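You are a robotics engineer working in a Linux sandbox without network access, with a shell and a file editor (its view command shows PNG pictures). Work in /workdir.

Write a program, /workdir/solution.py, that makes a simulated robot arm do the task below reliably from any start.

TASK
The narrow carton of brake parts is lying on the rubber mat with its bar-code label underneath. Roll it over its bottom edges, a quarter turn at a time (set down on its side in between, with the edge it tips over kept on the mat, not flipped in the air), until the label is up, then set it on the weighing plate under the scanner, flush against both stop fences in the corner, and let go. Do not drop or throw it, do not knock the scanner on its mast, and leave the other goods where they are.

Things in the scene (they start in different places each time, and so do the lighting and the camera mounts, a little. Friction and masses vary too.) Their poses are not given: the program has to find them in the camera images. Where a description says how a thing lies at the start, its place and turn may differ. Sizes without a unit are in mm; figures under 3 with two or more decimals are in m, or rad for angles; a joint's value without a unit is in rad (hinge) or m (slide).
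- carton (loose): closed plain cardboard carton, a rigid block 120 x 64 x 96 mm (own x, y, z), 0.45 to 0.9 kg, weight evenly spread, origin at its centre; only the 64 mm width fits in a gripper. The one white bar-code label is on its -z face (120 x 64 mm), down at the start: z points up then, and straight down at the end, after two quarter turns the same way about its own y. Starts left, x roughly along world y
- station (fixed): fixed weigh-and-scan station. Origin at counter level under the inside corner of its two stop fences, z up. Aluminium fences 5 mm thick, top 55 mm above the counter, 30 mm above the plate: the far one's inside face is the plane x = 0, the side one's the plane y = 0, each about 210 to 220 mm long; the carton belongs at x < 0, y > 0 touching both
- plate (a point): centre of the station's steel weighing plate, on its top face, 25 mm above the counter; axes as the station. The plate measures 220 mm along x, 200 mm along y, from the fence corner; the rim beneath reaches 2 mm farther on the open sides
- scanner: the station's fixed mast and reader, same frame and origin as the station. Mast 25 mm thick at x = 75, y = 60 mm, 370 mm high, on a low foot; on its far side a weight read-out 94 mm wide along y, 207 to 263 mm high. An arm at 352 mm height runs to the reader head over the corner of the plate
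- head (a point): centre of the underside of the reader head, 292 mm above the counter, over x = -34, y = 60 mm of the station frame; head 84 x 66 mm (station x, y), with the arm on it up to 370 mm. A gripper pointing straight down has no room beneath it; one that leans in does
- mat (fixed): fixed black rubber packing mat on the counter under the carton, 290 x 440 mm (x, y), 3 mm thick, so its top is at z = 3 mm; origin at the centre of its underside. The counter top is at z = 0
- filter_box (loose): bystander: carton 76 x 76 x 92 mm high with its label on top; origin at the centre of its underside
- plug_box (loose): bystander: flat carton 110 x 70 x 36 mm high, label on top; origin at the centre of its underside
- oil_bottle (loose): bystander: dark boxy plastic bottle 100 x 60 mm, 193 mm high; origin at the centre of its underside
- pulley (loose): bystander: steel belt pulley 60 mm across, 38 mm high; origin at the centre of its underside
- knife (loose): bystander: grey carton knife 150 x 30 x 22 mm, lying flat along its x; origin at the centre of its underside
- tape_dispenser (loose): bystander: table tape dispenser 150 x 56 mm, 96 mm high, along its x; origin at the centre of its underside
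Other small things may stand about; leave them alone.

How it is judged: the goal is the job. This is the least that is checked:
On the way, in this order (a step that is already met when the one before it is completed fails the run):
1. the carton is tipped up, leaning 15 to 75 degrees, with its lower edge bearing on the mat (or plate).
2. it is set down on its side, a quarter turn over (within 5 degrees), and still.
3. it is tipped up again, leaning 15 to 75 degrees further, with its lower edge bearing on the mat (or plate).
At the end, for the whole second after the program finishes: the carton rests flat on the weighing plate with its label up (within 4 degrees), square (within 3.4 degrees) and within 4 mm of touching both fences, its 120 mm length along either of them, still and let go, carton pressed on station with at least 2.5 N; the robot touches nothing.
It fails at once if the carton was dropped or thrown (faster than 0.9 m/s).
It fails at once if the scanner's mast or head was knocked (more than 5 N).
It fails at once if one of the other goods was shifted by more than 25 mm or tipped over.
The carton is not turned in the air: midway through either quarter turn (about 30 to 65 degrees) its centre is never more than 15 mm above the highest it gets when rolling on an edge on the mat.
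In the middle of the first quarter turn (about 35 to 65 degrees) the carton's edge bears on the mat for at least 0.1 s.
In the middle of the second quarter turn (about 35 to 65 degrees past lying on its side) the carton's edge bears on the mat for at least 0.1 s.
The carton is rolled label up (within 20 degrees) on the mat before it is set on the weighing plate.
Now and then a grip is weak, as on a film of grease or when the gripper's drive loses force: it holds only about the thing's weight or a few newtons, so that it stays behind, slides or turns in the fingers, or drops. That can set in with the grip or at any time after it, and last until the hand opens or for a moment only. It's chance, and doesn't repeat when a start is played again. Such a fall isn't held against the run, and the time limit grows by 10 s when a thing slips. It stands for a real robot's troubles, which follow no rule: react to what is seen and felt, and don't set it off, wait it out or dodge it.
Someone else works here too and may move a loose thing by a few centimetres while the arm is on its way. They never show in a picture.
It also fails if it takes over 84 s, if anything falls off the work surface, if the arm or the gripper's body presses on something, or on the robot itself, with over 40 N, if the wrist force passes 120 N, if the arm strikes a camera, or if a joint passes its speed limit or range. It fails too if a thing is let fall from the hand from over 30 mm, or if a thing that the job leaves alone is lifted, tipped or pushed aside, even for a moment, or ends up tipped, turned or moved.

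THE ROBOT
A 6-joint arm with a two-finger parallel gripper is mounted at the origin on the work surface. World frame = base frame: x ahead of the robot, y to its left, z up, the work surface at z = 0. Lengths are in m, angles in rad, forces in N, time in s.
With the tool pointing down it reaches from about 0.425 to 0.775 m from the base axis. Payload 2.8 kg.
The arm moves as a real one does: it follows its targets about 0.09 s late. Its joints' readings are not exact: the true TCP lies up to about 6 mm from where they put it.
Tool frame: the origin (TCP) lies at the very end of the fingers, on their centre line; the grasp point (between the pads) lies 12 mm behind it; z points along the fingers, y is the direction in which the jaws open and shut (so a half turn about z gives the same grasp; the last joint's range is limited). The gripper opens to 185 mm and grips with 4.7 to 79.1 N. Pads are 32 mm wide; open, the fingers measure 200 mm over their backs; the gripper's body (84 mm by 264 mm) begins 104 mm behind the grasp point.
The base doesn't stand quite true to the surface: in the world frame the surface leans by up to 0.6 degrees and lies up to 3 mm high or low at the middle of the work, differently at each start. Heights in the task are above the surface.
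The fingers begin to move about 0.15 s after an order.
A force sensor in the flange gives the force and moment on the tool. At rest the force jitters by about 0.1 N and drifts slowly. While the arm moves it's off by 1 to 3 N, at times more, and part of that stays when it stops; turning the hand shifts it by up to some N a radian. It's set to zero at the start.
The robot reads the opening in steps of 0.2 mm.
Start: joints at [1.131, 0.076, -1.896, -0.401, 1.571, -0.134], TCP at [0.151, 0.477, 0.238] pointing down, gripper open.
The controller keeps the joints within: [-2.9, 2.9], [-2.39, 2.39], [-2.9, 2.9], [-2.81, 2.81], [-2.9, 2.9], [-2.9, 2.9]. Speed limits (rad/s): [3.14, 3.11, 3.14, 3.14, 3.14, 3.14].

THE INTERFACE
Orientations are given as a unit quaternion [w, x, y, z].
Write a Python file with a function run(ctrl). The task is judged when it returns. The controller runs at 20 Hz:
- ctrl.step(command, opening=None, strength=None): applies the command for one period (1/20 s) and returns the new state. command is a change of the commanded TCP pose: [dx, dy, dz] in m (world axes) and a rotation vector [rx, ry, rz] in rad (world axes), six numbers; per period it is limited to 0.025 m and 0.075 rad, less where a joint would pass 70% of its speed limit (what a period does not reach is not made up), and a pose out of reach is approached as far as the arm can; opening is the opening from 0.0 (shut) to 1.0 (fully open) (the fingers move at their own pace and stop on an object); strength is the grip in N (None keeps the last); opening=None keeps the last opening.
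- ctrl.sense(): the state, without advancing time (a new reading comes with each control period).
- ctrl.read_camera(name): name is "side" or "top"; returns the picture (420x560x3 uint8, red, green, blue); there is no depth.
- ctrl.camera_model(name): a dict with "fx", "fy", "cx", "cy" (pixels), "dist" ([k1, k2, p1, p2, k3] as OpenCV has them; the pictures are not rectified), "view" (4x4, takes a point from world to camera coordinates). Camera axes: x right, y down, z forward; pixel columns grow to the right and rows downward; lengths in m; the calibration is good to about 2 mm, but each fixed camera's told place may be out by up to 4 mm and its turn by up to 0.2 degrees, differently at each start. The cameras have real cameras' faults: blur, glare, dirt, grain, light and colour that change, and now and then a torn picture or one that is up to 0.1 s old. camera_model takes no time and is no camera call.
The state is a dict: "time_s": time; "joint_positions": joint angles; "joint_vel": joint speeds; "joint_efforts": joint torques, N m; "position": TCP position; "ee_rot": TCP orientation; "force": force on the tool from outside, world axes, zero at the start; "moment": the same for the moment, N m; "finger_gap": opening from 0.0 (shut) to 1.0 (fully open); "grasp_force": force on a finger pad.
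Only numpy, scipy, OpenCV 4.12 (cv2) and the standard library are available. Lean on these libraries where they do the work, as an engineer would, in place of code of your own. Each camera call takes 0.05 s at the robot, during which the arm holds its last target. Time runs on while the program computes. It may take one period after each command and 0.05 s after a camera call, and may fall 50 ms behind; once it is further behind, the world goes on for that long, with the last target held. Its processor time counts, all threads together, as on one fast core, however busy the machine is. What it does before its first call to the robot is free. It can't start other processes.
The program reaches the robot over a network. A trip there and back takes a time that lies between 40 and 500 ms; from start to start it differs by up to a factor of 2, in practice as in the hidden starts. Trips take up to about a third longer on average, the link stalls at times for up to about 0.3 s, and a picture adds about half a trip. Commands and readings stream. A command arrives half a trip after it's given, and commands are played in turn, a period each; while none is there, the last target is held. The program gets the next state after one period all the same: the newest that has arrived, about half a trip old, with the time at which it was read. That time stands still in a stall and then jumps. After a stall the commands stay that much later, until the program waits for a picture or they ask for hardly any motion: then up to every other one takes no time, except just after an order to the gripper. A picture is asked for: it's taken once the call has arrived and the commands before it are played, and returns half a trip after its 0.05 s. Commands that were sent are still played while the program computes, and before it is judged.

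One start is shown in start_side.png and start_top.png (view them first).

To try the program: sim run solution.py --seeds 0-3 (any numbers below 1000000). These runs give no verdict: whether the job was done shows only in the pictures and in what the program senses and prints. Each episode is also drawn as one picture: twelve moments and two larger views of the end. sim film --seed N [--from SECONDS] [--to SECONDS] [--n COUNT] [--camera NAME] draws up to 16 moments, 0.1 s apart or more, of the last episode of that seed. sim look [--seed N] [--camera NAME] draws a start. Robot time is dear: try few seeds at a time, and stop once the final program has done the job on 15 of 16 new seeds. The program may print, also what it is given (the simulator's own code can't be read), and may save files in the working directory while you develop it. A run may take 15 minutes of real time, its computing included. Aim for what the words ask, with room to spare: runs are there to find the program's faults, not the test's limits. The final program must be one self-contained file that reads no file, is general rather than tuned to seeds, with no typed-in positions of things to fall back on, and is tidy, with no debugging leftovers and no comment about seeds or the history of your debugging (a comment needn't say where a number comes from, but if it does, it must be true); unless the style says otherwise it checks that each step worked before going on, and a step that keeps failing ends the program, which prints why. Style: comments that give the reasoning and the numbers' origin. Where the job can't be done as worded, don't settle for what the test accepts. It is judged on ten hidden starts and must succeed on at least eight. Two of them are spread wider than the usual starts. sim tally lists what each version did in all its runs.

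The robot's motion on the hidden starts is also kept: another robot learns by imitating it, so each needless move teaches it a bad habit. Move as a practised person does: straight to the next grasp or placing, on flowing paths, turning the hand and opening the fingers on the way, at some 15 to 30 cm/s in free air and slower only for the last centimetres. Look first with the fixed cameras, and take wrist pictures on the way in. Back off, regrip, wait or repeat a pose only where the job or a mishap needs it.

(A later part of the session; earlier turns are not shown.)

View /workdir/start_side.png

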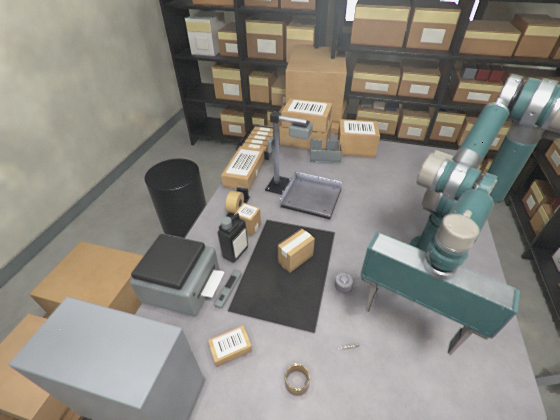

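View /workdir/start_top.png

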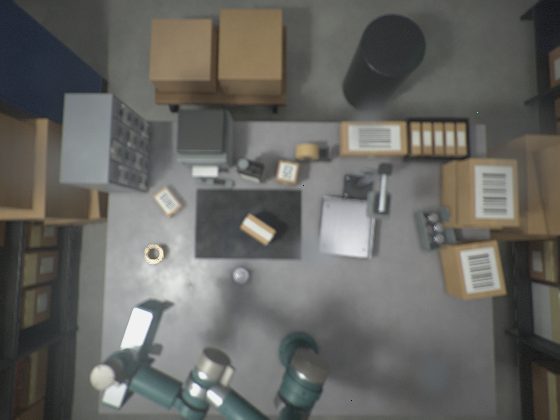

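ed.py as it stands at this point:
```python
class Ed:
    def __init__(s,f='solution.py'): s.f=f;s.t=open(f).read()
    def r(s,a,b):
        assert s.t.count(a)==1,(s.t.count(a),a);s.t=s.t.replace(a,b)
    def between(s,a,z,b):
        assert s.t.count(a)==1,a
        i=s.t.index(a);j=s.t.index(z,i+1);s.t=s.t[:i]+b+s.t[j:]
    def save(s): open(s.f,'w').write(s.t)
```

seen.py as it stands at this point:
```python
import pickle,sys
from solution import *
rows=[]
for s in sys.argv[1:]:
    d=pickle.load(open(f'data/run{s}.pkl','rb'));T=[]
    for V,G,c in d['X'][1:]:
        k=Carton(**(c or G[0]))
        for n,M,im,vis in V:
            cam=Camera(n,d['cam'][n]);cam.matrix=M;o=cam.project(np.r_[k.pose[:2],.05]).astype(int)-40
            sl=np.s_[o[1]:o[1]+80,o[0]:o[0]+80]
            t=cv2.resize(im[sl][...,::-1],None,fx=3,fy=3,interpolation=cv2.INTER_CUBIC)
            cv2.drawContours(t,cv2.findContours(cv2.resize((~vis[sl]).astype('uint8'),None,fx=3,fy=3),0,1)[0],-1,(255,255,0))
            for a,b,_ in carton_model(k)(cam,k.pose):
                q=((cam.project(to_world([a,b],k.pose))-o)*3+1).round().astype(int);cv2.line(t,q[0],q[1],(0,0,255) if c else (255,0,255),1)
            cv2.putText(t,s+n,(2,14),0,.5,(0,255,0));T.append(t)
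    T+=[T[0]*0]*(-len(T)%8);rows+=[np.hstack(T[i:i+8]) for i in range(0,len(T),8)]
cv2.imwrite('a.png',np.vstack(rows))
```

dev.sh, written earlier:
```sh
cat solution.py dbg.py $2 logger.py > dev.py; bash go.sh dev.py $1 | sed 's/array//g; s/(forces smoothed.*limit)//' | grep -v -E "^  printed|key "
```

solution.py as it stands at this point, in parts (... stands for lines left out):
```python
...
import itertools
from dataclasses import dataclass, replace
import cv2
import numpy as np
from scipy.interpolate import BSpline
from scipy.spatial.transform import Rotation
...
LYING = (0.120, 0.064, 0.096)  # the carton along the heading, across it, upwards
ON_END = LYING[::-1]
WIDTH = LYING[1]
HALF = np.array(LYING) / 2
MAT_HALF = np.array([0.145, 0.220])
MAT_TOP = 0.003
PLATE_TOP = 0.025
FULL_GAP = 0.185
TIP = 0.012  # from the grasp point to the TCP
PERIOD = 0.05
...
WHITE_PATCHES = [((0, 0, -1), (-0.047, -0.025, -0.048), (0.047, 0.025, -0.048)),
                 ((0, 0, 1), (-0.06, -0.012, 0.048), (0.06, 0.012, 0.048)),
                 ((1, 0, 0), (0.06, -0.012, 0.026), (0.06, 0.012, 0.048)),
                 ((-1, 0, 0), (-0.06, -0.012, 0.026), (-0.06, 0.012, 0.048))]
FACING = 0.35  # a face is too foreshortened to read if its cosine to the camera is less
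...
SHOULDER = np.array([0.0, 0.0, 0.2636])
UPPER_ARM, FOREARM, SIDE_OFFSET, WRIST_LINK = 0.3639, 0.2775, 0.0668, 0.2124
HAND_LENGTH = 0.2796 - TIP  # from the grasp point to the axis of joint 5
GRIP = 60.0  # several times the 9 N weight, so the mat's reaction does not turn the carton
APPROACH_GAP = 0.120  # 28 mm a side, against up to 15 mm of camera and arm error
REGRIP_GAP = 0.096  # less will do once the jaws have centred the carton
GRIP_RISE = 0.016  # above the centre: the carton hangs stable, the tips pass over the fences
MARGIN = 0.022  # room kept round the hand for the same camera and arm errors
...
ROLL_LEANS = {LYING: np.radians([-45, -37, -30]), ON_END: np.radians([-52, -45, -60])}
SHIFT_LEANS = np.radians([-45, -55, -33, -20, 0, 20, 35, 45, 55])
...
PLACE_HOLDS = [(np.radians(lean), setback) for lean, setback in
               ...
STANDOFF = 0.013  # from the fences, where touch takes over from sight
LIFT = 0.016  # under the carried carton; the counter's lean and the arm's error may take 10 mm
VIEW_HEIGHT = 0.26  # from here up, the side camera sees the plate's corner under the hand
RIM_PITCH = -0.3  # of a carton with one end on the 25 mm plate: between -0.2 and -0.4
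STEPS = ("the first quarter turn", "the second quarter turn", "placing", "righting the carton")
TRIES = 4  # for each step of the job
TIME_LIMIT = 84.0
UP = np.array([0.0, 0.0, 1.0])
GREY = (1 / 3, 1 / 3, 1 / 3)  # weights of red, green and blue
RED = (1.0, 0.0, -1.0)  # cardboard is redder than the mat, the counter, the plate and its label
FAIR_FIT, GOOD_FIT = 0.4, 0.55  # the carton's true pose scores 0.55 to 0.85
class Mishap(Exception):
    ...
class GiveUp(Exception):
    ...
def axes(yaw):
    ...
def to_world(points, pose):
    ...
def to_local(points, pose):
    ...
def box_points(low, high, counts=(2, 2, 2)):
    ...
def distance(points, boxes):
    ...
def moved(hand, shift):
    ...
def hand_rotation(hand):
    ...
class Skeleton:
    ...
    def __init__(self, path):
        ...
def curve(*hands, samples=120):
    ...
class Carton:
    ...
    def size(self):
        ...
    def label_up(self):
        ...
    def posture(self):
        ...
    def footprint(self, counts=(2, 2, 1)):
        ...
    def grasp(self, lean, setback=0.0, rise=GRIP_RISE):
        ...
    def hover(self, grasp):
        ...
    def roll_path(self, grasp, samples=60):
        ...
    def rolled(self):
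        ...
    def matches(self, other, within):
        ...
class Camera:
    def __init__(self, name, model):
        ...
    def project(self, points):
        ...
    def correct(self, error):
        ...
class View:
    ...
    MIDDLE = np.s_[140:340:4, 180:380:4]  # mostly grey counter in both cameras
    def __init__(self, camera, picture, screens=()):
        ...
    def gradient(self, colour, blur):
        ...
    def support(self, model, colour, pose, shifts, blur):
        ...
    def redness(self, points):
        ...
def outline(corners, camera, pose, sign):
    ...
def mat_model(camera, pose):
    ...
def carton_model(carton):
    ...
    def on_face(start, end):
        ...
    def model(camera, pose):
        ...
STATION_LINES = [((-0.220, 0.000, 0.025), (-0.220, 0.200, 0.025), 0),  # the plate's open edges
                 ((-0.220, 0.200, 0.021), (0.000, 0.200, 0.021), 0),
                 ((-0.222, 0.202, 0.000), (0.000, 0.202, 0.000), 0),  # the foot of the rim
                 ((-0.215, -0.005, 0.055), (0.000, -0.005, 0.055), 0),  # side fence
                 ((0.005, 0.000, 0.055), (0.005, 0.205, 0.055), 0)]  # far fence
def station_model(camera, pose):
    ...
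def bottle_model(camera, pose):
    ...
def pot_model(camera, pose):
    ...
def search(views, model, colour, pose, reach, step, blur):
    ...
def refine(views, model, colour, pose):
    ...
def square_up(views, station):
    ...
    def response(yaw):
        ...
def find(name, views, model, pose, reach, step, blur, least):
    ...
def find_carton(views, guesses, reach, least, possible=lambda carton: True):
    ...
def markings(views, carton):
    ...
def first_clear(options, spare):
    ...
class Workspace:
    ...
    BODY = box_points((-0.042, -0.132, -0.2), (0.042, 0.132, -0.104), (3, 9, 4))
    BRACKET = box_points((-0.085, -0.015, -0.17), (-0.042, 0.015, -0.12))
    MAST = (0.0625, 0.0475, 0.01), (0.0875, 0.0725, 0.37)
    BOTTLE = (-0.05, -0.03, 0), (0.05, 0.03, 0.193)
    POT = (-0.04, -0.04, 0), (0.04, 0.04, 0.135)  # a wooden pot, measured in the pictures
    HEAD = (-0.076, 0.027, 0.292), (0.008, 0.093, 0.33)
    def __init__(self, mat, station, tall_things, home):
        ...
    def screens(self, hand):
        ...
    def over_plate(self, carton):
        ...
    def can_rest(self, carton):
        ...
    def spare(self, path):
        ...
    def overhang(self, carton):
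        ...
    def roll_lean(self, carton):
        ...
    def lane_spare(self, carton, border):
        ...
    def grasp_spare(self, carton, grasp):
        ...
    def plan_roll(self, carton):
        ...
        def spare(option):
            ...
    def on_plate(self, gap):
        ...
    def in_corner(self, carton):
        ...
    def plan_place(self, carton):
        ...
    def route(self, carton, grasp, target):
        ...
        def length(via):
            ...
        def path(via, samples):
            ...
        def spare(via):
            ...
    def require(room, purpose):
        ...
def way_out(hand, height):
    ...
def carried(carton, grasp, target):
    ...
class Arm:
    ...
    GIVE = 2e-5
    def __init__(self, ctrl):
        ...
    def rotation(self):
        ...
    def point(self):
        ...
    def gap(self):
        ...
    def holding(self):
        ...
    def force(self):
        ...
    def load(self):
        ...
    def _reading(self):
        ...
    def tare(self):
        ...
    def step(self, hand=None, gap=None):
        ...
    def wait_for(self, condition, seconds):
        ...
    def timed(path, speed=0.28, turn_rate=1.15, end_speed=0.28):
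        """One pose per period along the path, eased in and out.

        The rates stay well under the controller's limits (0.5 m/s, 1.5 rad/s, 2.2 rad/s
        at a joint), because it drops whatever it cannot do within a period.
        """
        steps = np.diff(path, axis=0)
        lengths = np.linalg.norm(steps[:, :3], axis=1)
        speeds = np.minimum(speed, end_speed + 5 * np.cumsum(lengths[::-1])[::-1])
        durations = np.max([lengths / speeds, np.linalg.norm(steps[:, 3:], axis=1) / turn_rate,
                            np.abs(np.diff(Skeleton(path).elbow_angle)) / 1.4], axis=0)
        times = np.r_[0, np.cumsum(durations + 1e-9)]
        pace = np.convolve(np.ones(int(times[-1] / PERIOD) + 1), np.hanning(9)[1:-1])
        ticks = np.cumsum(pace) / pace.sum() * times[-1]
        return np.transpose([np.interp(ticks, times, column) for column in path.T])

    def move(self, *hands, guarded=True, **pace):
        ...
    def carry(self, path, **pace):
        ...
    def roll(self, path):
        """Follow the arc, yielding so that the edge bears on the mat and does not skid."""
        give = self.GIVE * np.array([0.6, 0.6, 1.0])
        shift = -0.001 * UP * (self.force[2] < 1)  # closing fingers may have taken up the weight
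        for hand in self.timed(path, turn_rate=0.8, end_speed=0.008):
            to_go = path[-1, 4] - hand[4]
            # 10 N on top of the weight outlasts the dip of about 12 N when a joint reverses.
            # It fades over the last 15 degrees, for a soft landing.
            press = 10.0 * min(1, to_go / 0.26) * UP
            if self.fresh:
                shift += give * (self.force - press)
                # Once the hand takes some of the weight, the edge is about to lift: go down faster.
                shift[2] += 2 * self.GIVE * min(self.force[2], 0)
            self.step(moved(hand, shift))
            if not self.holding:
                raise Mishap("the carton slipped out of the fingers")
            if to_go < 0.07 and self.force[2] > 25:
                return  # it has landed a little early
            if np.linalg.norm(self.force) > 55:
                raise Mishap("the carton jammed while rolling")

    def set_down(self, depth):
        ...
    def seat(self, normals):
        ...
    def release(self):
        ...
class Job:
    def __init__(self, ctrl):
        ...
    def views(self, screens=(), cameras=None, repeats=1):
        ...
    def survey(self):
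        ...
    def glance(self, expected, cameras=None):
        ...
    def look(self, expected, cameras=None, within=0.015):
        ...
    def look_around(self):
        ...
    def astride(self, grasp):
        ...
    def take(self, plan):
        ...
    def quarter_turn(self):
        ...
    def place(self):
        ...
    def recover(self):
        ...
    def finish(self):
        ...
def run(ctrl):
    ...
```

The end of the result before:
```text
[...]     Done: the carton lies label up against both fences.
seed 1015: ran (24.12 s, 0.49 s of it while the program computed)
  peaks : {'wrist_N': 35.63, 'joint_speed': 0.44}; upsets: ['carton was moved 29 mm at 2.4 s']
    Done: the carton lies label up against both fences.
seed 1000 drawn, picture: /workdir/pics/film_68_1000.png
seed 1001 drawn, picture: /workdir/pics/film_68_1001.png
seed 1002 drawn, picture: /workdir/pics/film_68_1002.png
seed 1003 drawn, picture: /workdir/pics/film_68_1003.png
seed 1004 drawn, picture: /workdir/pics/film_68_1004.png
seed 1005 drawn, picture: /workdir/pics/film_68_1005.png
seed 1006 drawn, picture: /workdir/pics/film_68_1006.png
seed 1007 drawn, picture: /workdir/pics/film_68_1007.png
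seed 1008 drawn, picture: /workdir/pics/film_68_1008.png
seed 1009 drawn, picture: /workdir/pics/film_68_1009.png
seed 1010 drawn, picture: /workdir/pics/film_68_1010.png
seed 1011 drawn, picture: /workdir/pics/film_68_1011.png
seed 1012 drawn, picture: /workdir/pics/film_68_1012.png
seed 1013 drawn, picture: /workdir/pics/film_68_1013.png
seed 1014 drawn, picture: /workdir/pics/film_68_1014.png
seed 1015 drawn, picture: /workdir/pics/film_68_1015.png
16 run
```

```bash
cd /workdir; cat > ends.py <<'E'
import cv2,numpy as np,re
T=[]
for s,f in re.findall(r'seed (\d+) drawn, picture: (\S+)',open('final.log').read()):
    im=cv2.imread(f);t=cv2.resize(im[790:990,770:1010],None,fx=2,fy=2,interpolation=cv2.INTER_CUBIC);cv2.putText(t,s,(4,20),0,.7,(0,255,255),2);T.append(t)
cv2.imwrite('a.png',np.vstack([np.hstack(T[i:i+4]) for i in range(0,16,4)]))
E
python3 ends.py; bash dev.sh 1008,1011 | cut -c1-200; python3 - <<'E'
import pickle,numpy as np
for s in(1008,1011):
    for x in pickle.load(open(f'/workdir/data/run{s}.pkl','rb'))['L']:
        if abs(x['joint_vel']).max()>1.85: print(s,x['time_s'],x['joint_vel'].round(2),x['tag'])
E
```

View /workdir/a.png

```text
seed 1008: ran (26.86 s, 0.91 s of it while the program computed)
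  peaks : {'wrist_N': 25.49, 'joint_speed': 0.7}; upsets: ['carton was moved 19 mm at 2.4 s']
     see 2 [0.69, 0.54, 0.41, 0.2, 0.84, '0.83'] (([ 0.552,  0.303, -2.228]), ([  34.,   97., -657.]), 0, 0.003, 0.0)
     plan lean -20 [ 0.498  0.306 -1.571] False
     see 2 [0.73, '0.66'] (([ 0.57 ,  0.293, -2.207]), ([ 17., -11.,  21.]), 0, 0.003, 0.0)
     plan lean -20 [ 0.498  0.286 -1.571] False
     carry t5.1+1.0 max[3. 3. 9.] grip60 load [-2.1 13.  10.1 10.3 10.1  9.9]
     set_down t6.1+0.8 max[ 3.  7. 10.] grip60 went [ 0.   0.  -7.8] endF [ 3.3 -6.7  7.1]
     see 2 [0.82, '0.70'] (([ 0.502,  0.275, -1.611]), ([  4., -12., -40.]), 0, 0.003, 0.0)
     plan lean -45 None True
     roll t8.6+2.5 max[ 7. 12. 19.] grip60 shift [ -1.4  -0.6 -11.3] Fz [ 8.  7. -7. -3. -2. -3. -0. -7.  5.  1.  1.  2.]
     see 2 [0.82, '0.85'] (([ 0.499,  0.159, -1.611]), ([ 1., -8.,  0.]), 1, 0.003, 0.0)
     plan lean -52 None True
     roll t13.7+2.4 max[ 8.  8. 21.] grip60 shift [-1.9 -0.2 -8.2] Fz [-4.  8. -4.  3. -1.  2.  4. -4.  8.  3.  6.  7.]
     see 2 [0.71, '0.79'] (([ 0.498,  0.045, -1.604]), ([ 4., -6.,  7.]), 2, 0.003, 0.0)
     place lean -57 spare 0.010 [ 0.592 -0.347  0.163] 9
     carry t18.9+2.0 max[ 5.  2. 13.] grip60 load [ 1.7 11.6  8.2  9.3  8.8  8.7  9.3  7.9  9.2  8.8  8.3  8.4  8.5]
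     set_down t20.9+1.2 max[4. 1. 9.] grip60 went [  0.    0.  -17.7] endF [-3.5  0.1  4.8]
     seat t22.1+1.8 max[19. 12.  8.] grip60 went [14.2 12.9  0.2] endF [-19.  -12.5   0. ]
     see 2 [0.73, '0.76'] (([ 0.55 , -0.296, -1.408]), ([-0., -3.,  0.]), 2, 0.025, 0.0)
    Done: the carton lies label up against both fences.
seed 1011: ran (26.45 s, 0.6 s of it while the program computed)
  peaks : {'wrist_N': 31.02, 'joint_speed': 0.56}; upsets: ['carton was moved 32 mm at 2.4 s']
     see 2 [0.69, 0.54, 0.31, 0.1, 0.77, '0.83'] (([ 0.449,  0.259, -1.08 ]), ([-68.,  48., 494.]), 0, 0.003, 0.0)
     plan lean -45 [ 0.457  0.291 -1.574] True
     see 1 [0.72, '0.82'] (([ 0.42 ,  0.248, -1.106]), ([-29., -11., -26.]), 0, 0.003, 0.0)
     plan lean -45 [ 0.437  0.292 -1.574] True
     carry t4.8+0.8 max[3. 4. 7.] grip59 load [-1.1  4.9  5.9  5.9  6.4]
     set_down t5.6+0.7 max[ 3. 12. 21.] grip59 went [ 0.   0.  -6.2] endF [  2.8 -11.8  20.6]
     see 1 [0.71, '0.86'] (([ 0.44 ,  0.292, -1.567]), ([3., 1., 7.]), 0, 0.003, 0.0)
     roll t6.3+2.6 max[ 6. 12. 21.] grip59 shift [-0.8 -1.3 -1.1] Fz [12.  5.  8.  1.  6. 10. 11. -1.  4. 20.  8.  3.]
     see 2 [0.73, '0.85'] (([ 0.436,  0.18 , -1.574]), ([-1., -4.,  0.]), 1, 0.003, 0.0)
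     plan lean -52 None True
     roll t11.8+2.5 max[ 6. 10. 17.] grip60 shift [-1.4 -0.3 -1.9] Fz [-2. 17.  2.  6. 16. 10. 10.  1. 13. 13.  6.  6.]
     see 2 [0.65, '0.78'] (([ 0.438,  0.071, -1.574]), ([ 2., -2.,  0.]), 2, 0.003, 0.0)
     place lean -57 spare 0.008 [ 0.586 -0.312 -0.179] 9
     carry t17.1+1.9 max[3. 2. 9.] grip60 load [3.9 7.5 5.7 5.4 5.8 6.1 6.  5.9 5.8 6.  5.4 5.8 5.6]
     set_down t19.0+1.5 max[2. 3. 6.] grip60 went [  0.    0.  -16.3] endF [-1.9 -3.   5.1]
     seat t20.5+2.8 max[21. 30.  9.] grip60 went [21.   9.5  0.5] endF [-20.9 -12.4   6.1]
     see 2 [0.72, '0.75'] (([ 0.566, -0.249, -1.703]), ([ 0., -1., 47.]), 2, 0.025, 0.0)
    Done: the carton lies label up against both fences.
seed 1008 drawn, picture: /workdir/pics/film_70_1008.png
seed 1011 drawn, picture: /workdir/pics/film_70_1011.png
2 run
1008 19.5833 [-0.42  0.18 -0.84 -1.88 -0.2  -1.01] carry<place
1008 19.6333 [-0.43  0.29 -0.8  -1.97 -0.17 -1.06] carry<place
1008 19.6833 [-0.44  0.4  -0.75 -2.06 -0.14 -1.1 ] carry<place
1008 19.7333 [-0.45  0.5  -0.69 -2.13 -0.12 -1.14] carry<place
1008 19.7833 [-0.45  0.6  -0.61 -2.17 -0.09 -1.16] carry<place
1008 19.8333 [-0.46  0.68 -0.53 -2.19 -0.05 -1.18] carry<place
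1008 19.8833 [-0.46  0.76 -0.44 -2.19 -0.02 -1.21] carry<place
1008 19.9333 [-0.48  0.82 -0.34 -2.17  0.   -1.23] carry<place
1008 19.9833 [-0.5   0.86 -0.21 -2.06  0.   -1.23] carry<place
1008 20.0333 [-0.51  0.85 -0.06 -1.87  0.03 -1.2 ] carry<place
```

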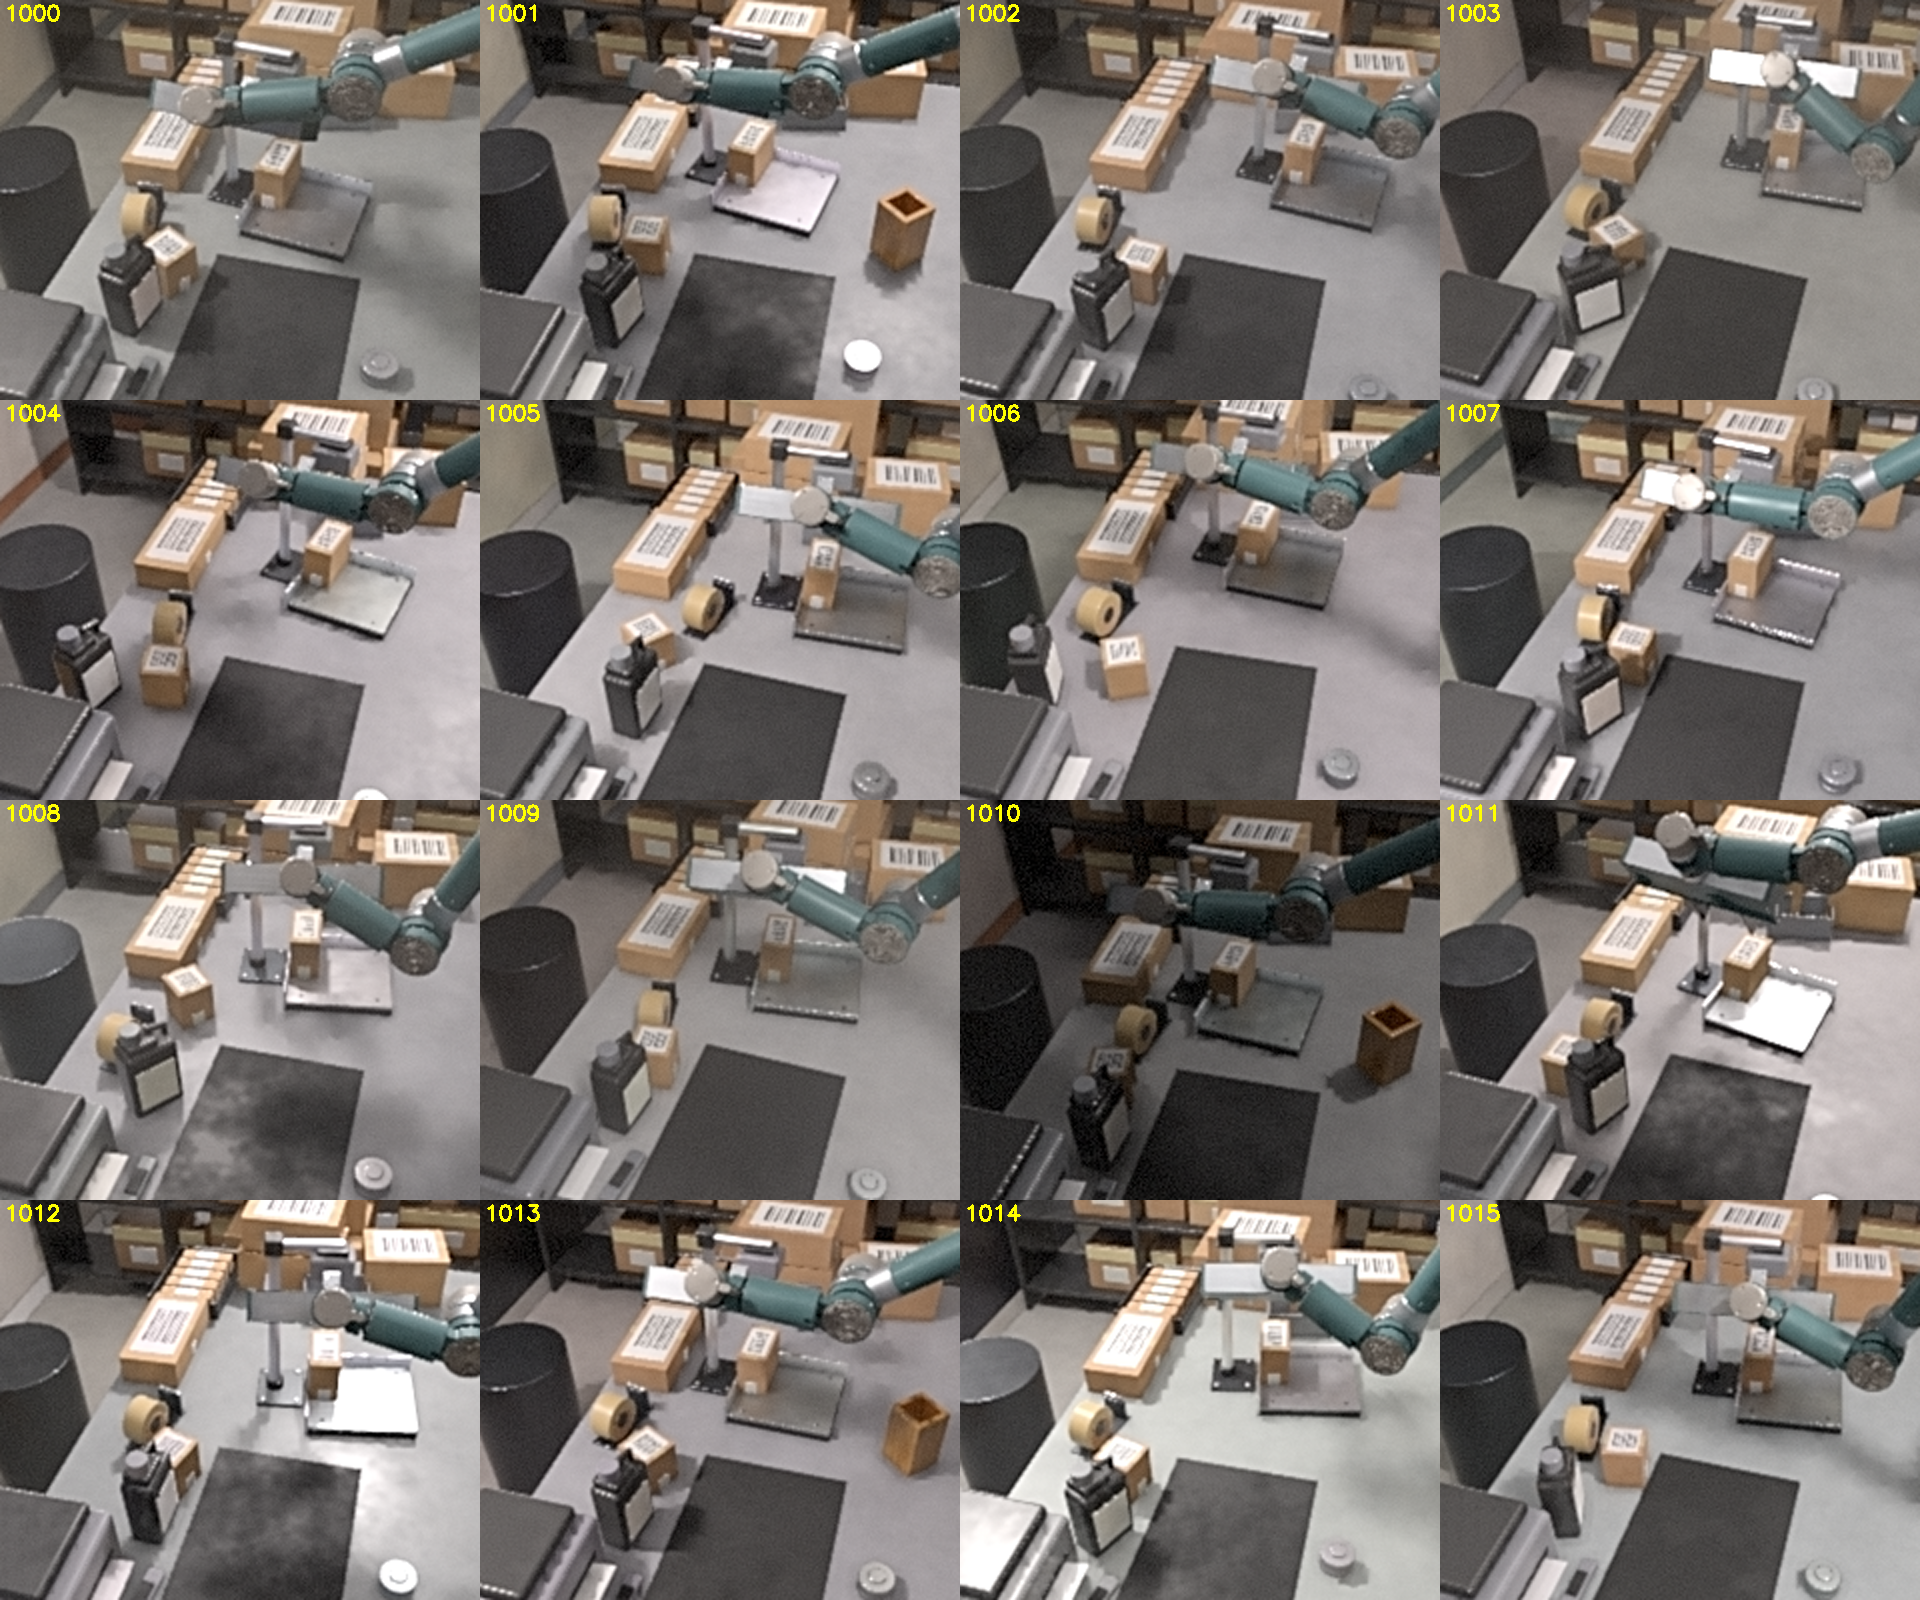

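```bash
cd /workdir; python3 - <<'E'
from ed import Ed
e=Ed()
e.r("        steps = np.diff(path, axis=0)\n","        arm, steps = Skeleton(path), np.diff(path, axis=0)\n")
e.r("np.abs(np.diff(Skeleton(path).elbow_angle)) / 1.4]","*np.abs(np.diff([arm.elbow_angle, arm.wrist_angle])) / 1.5]")
e.r("# Once the hand takes some of the weight, the edge is about to lift: go down faster.","# With under a third of that left, the edge is about to lift: go down faster.")
e.r("min(self.force[2], 0)\n","min(self.force[2] - press[2] / 3, 0)\n")
e.save()
E
awk 'length>100{print NR": "length}' solution.py; sim run solution.py --seeds 2000-2015 | sed 's/(forces smoothed.*limit)//' | grep -v "printed:" > final.log; grep -v drawn final.log; python3 ends.py; sim tally
```

View /workdir/a.png

```text
seed 2000: ran (24.94 s, 0.59 s of it while the program computed)
  peaks : {'wrist_N': 30.2, 'joint_speed': 0.47}; upsets: ['carton was moved 18 mm at 2.2 s']
    Done: the carton lies label up against both fences.
seed 2001: ran (25.63 s, 0.58 s of it while the program computed)
  peaks : {'wrist_N': 36.13, 'joint_speed': 0.47}
    Done: the carton lies label up against both fences.
seed 2002: ran (24.24 s, 0.58 s of it while the program computed)
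  peaks : {'wrist_N': 26.58, 'joint_speed': 0.46}
    Done: the carton lies label up against both fences.
seed 2003: ran (24.89 s, 0.63 s of it while the program computed)
  peaks : {'wrist_N': 50.28, 'joint_speed': 0.47}
    Done: the carton lies label up against both fences.
seed 2004: ran (23.4 s, 0.49 s of it while the program computed)
  peaks : {'wrist_N': 35.43, 'joint_speed': 0.47}; upsets: ['carton was moved 35 mm at 1.8 s']
    Done: the carton lies label up against both fences.
seed 2005: ran (27.52 s, 0.7 s of it while the program computed)
  peaks : {'wrist_N': 50.76, 'joint_speed': 0.47}; upsets: ['carton was moved 27 mm at 2.7 s']
    Done: the carton lies label up against both fences.
seed 2006: ran (24.55 s, 0.57 s of it while the program computed)
  peaks : {'wrist_N': 27.77, 'joint_speed': 0.47}; upsets: ['carton was moved 24 mm at 2.3 s']
    Done: the carton lies label up against both fences.
seed 2007: ran (33.09 s, 1.84 s of it while the program computed)
  peaks : {'wrist_N': 46.22, 'joint_speed': 0.47}; upsets: ['carton was moved 34 mm at 2.1 s']
    Done: the carton lies label up against both fences.
seed 2008: ran (24.56 s, 0.46 s of it while the program computed)
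  peaks : {'wrist_N': 40.05, 'joint_speed': 0.46}
    Done: the carton lies label up against both fences.
seed 2009: ran (23.32 s, 0.49 s of it while the program computed)
  peaks : {'wrist_N': 40.73, 'joint_speed': 0.48}; upsets: ['carton was moved 31 mm at 2.0 s']
    Done: the carton lies label up against both fences.
seed 2010: ran (27.39 s, 0.42 s of it while the program computed)
  peaks : {'wrist_N': 40.25, 'joint_speed': 0.47}
    Done: the carton lies label up against both fences.
seed 2011: ran (25.82 s, 0.58 s of it while the program computed)
  peaks : {'wrist_N': 33.56, 'joint_speed': 0.46}; upsets: ['carton was moved 30 mm at 2.6 s']
    Done: the carton lies label up against both fences.
seed 2012: ran (23.96 s, 0.41 s of it while the program computed)
  peaks : {'wrist_N': 38.01, 'joint_speed': 0.47}
    Done: the carton lies label up against both fences.
seed 2013: ran (25.6 s, 0.43 s of it while the program computed)
  peaks : {'wrist_N': 32.85, 'joint_speed': 0.48}; upsets: ['carton was moved 24 mm at 2.1 s']
    Done: the carton lies label up against both fences.
seed 2014: ran (25.02 s, 0.38 s of it while the program computed)
  peaks : {'wrist_N': 47.54, 'joint_speed': 0.46}; upsets: ['carton was moved 28 mm at 2.3 s']
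    Done: the carton lies label up against both fences.
seed 2015: ran (24.12 s, 0.38 s of it while the program computed)
  peaks : {'wrist_N': 42.86, 'joint_speed': 0.46}; upsets: ['carton was moved 31 mm at 2.3 s']
    Done: the carton lies label up against both fences.
16 run
versions 1-5: 32 runs
version 6, dev.py: 4 runs, on seeds 30-33; peak wrist force 53 N, highest fall 0 mm, largest shift of a thing to be left alone 0 mm
version 7, dev.py: 6 runs, on seeds 0-5; peak wrist force 56 N, highest fall 30 mm, largest shift of a thing to be left alone 0 mm
version 8, e2.py: 1 runs, on seeds 1; peak wrist force 2 N, highest fall 0 mm, largest shift of a thing to be left alone 0 mm
version 9, dev.py: 1 runs, on seeds 33; peak wrist force 40 N, highest fall 1 mm, largest shift of a thing to be left alone 0 mm
version 10, dev.py: 2 runs, on seeds 2-3; peak wrist force 23 N, highest fall 5 mm, largest shift of a thing to be left alone 0 mm
version 11, dev.py: 1 runs, on seeds 2; peak wrist force 0 N, highest fall 0 mm, largest shift of a thing to be left alone 0 mm
version 12, dev.py: 1 runs, on seeds 2; peak wrist force 41 N, highest fall 6 mm, largest shift of a thing to be left alone 0 mm
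version 13, dev.py: 1 runs, on seeds 2; peak wrist force 55 N, highest fall 2 mm, largest shift of a thing to be left alone 0 mm
version 14, dev.py: 3 runs, on seeds 7,19-20; peak wrist force 49 N, highest fall 0 mm, largest shift of a thing to be left alone 0 mm
version 15, solution.py: 16 runs, on seeds 1000-1015; peak wrist force 79 N, highest fall 6 mm, largest shift of a thing to be left alone 0 mm
version 16, dev.py: 2 runs, on seeds 1008,1011; peak wrist force 31 N, highest fall 0 mm, largest shift of a thing to be left alone 0 mm
version 17, solution.py as it stands: 16 runs, on seeds 2000-2015; peak wrist force 51 N, highest fall 2 mm, largest shift of a thing to be left alone 20 mm
```

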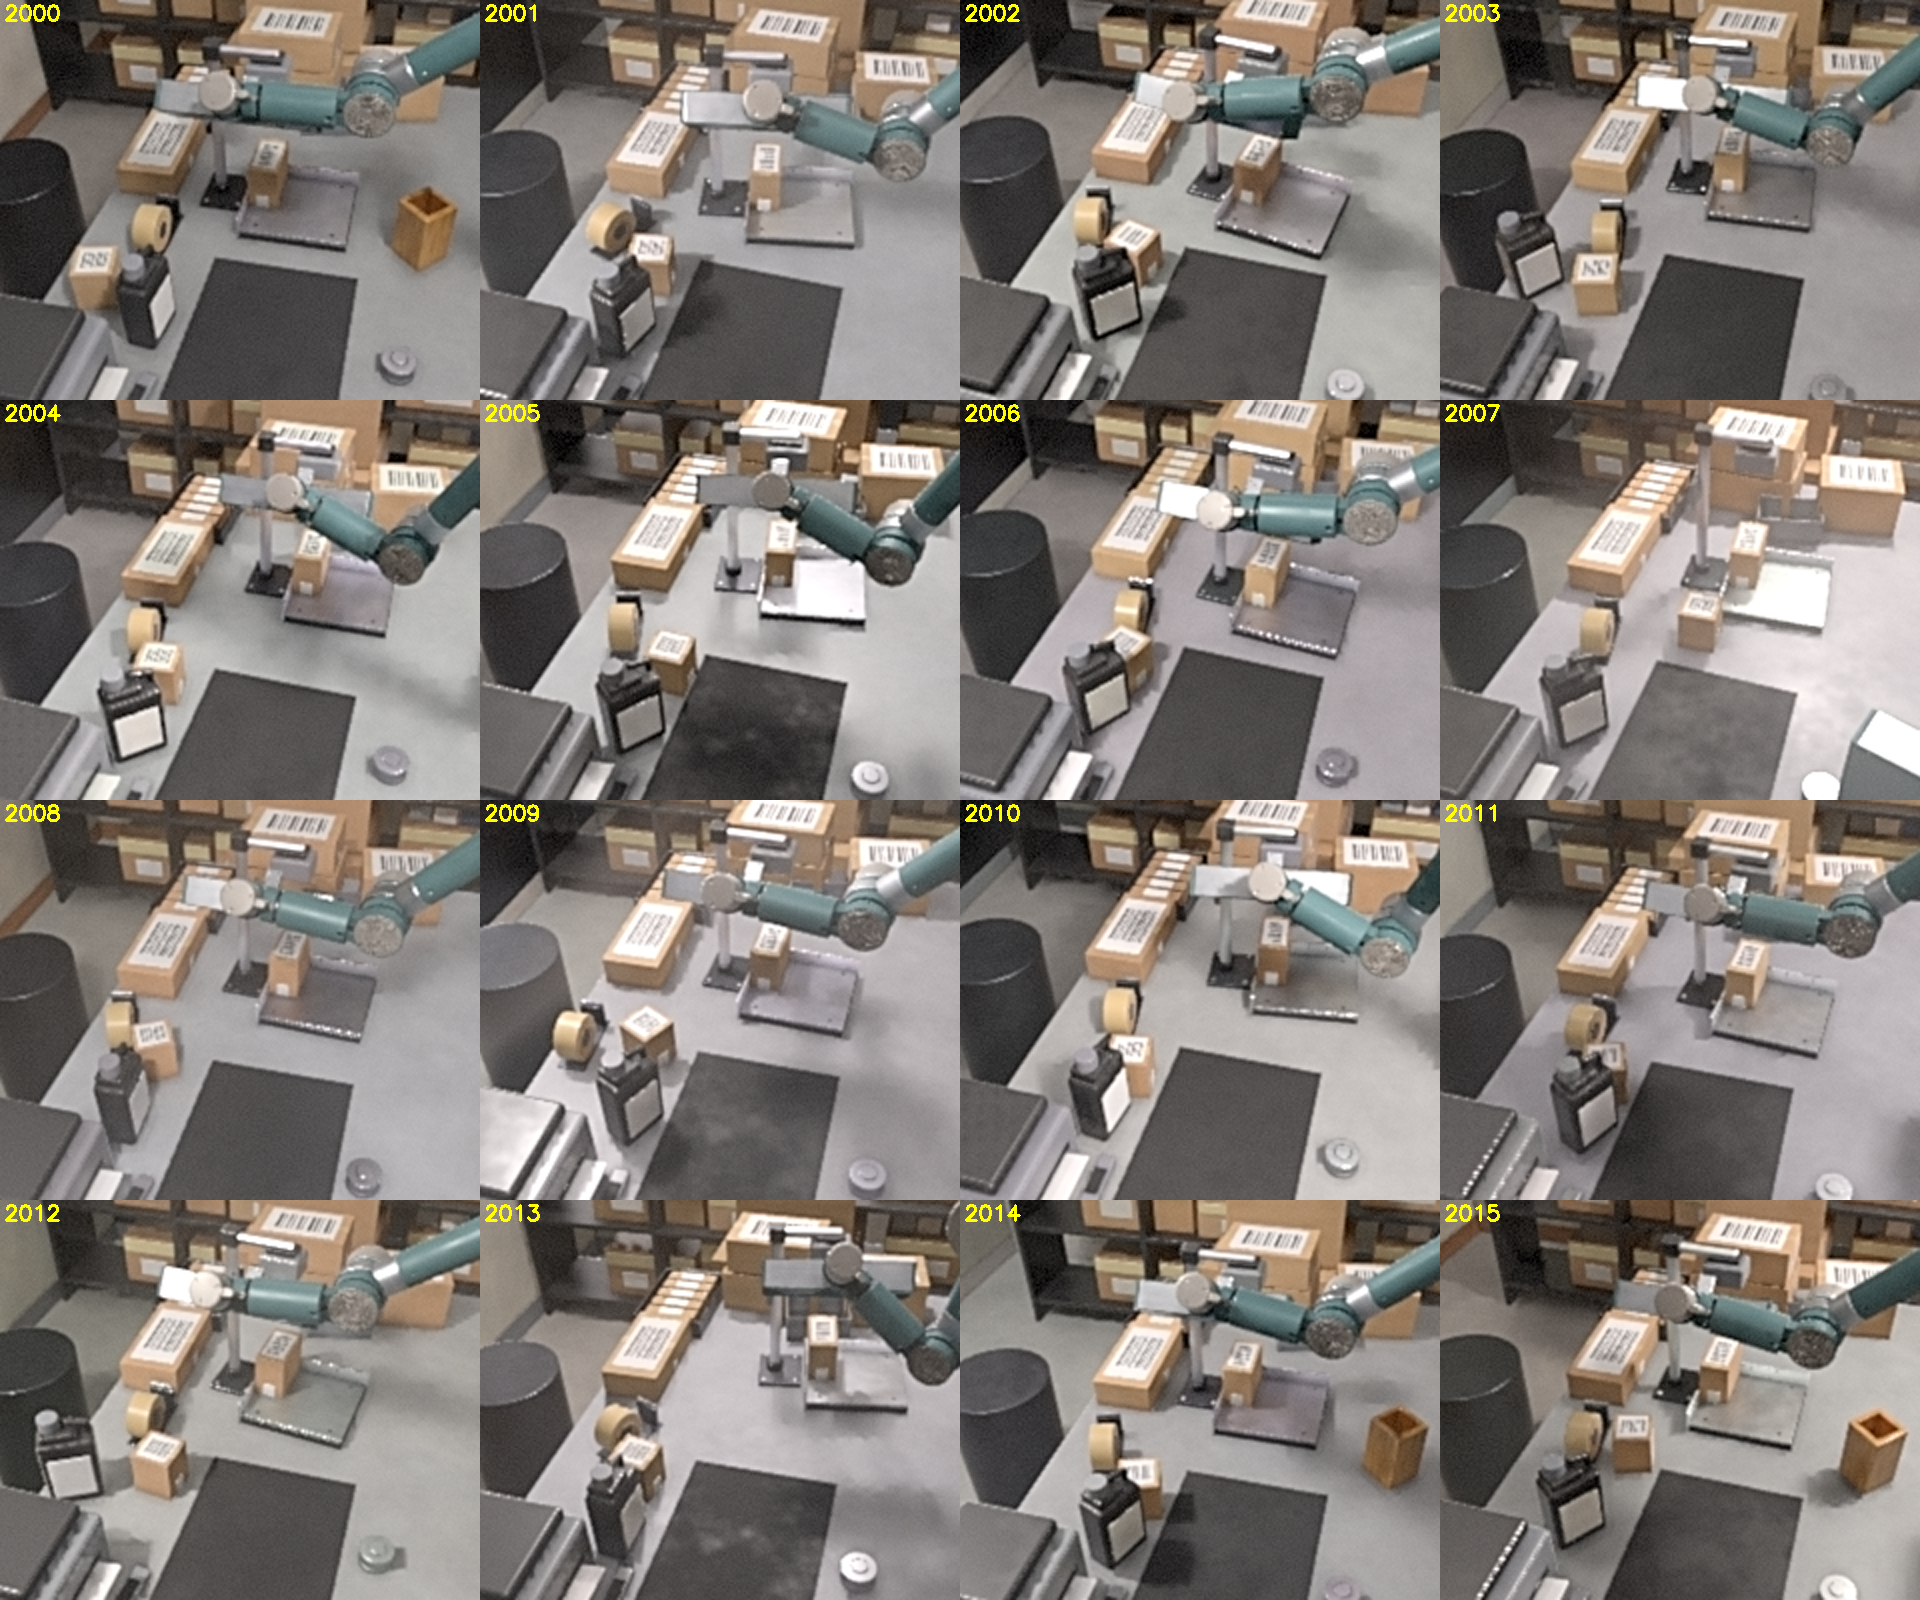

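```bash
cd /workdir; sim film --seed 2007 --from 14 --to 21 --n 12 --camera side; bash dev.sh 2007 | cut -c1-220; sim tally | tail -n 2;  python3 seen.py 2007; cp $(ls -t pics/part_*2007* | head -1) b.png
```

View /workdir/b.png

View /workdir/a.png

```text
picture: /workdir/pics/part_1_2007.png
seed 2007: ran (34.43 s, 2.46 s of it while the program computed)
  peaks : {'wrist_N': 50.3, 'joint_speed': 0.47}; upsets: ['carton was moved 34 mm at 2.3 s']
     see 2 [0.7, 0.55, 0.38, 0.28, 0.82, '0.41'] (([ 0.483,  0.228, -2.271]), ([ -33.,   18., -697.]), 0, 0.003, 0.0)
     plan lean -37 [ 0.476  0.29  -1.574] True
     see 1 [0.69, '0.76'] (([ 0.501,  0.198, -2.271]), ([ 18., -30.,   0.]), 0, 0.003, 0.0)
     plan lean 0 [ 0.496  0.29  -1.574] False
     carry t5.7+1.0 max[4. 2. 7.] grip60 load [0. 0. 0. 0. 0. 0.]
     set_down t6.7+0.7 max[4. 7. 9.] grip60 went [ 0.   0.  -6.1] endF [ 4.3 -6.7  8.6]
     see 2 [0.76, '0.48'] (([ 0.499,  0.29 , -1.574]), ([ 3., -1.,  0.]), 0, 0.003, 0.0)
     plan lean -45 None True
     roll t9.4+2.4 max[ 7. 14. 22.] grip60 shift [-1.5 -0.7 -4.8] Fz [ 8. 15. -2.  6.  5.  3.  4. -2. 10.  4.  1.  4.]
     see 2 [0.77, '0.70'] (([ 0.497,  0.179, -1.56 ]), ([-1., -3., 14.]), 1, 0.003, 0.0)
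     plan lean -52 None True
     roll t14.8+2.5 max[ 7. 23. 37.] grip60 shift [ 0.1 -2.7 -2.2] Fz [ 1.  8. 30.  3. -1.  7. 29. 26. -2. -3.  6. 17.]
     see 2 [0.61, '0.51'] (([ 0.494,  0.068, -1.546]), ([-4., -3., 14.]), 2, 0.003, 0.0)
     place lean -57 spare 0.010 [ 0.587 -0.378  0.059] 9
     carry t20.3+2.1 max[4. 2. 8.] grip60 load [-0.8  7.6  4.4  5.6  5.   5.2  5.4  5.2  5.3  5.1  5.1  4.7  4.5  4.7]
     set_down t22.5+1.1 max[3. 2. 7.] grip60 went [  0.    0.  -17.2] endF [-2.9 -1.5  6.5]
     seat t23.6+1.9 max[40. 33. 14.] grip60 went [15.1 16.3  0.2] endF [-39.5 -32.8  14. ]
     see 2 [0.57, '0.27'] (([ 0.554, -0.346, -1.581]), ([  2., -27., -69.]), 2, 0.025, 0.0)
     see 2 [0.5, '-0.12', 0.42, '0.38', 0.58, '0.14', 0.44, '0.18', 0.58, '0.14', 0.51, '0.12', 0.47, '0.16', 0.54, '0.20'] None
     see 2 [0.59, '0.26', 0.43, '0.07', 0.71, '0.76', 0.51, '0.05', 0.71, '0.72', 0.59, '0.46', 0.52, '-0.07', 0.6, '-0.12'] (([ 0.552, -0.319, -1.533]), ([  1., -62., -21.]), 2, 0.025, 0.0)
    Done: the carton lies label up against both fences.
seed 2007 drawn, picture: /workdir/pics/film_87_2007.png
1 run
version 17, solution.py as it stands: 16 runs, on seeds 2000-2015; peak wrist force 51 N, highest fall 2 mm, largest shift of a thing to be left alone 20 mm
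version 18, dev.py: 1 runs, on seeds 2007; peak wrist force 50 N, highest fall 0 mm, largest shift of a thing to be left alone 19 mm
```

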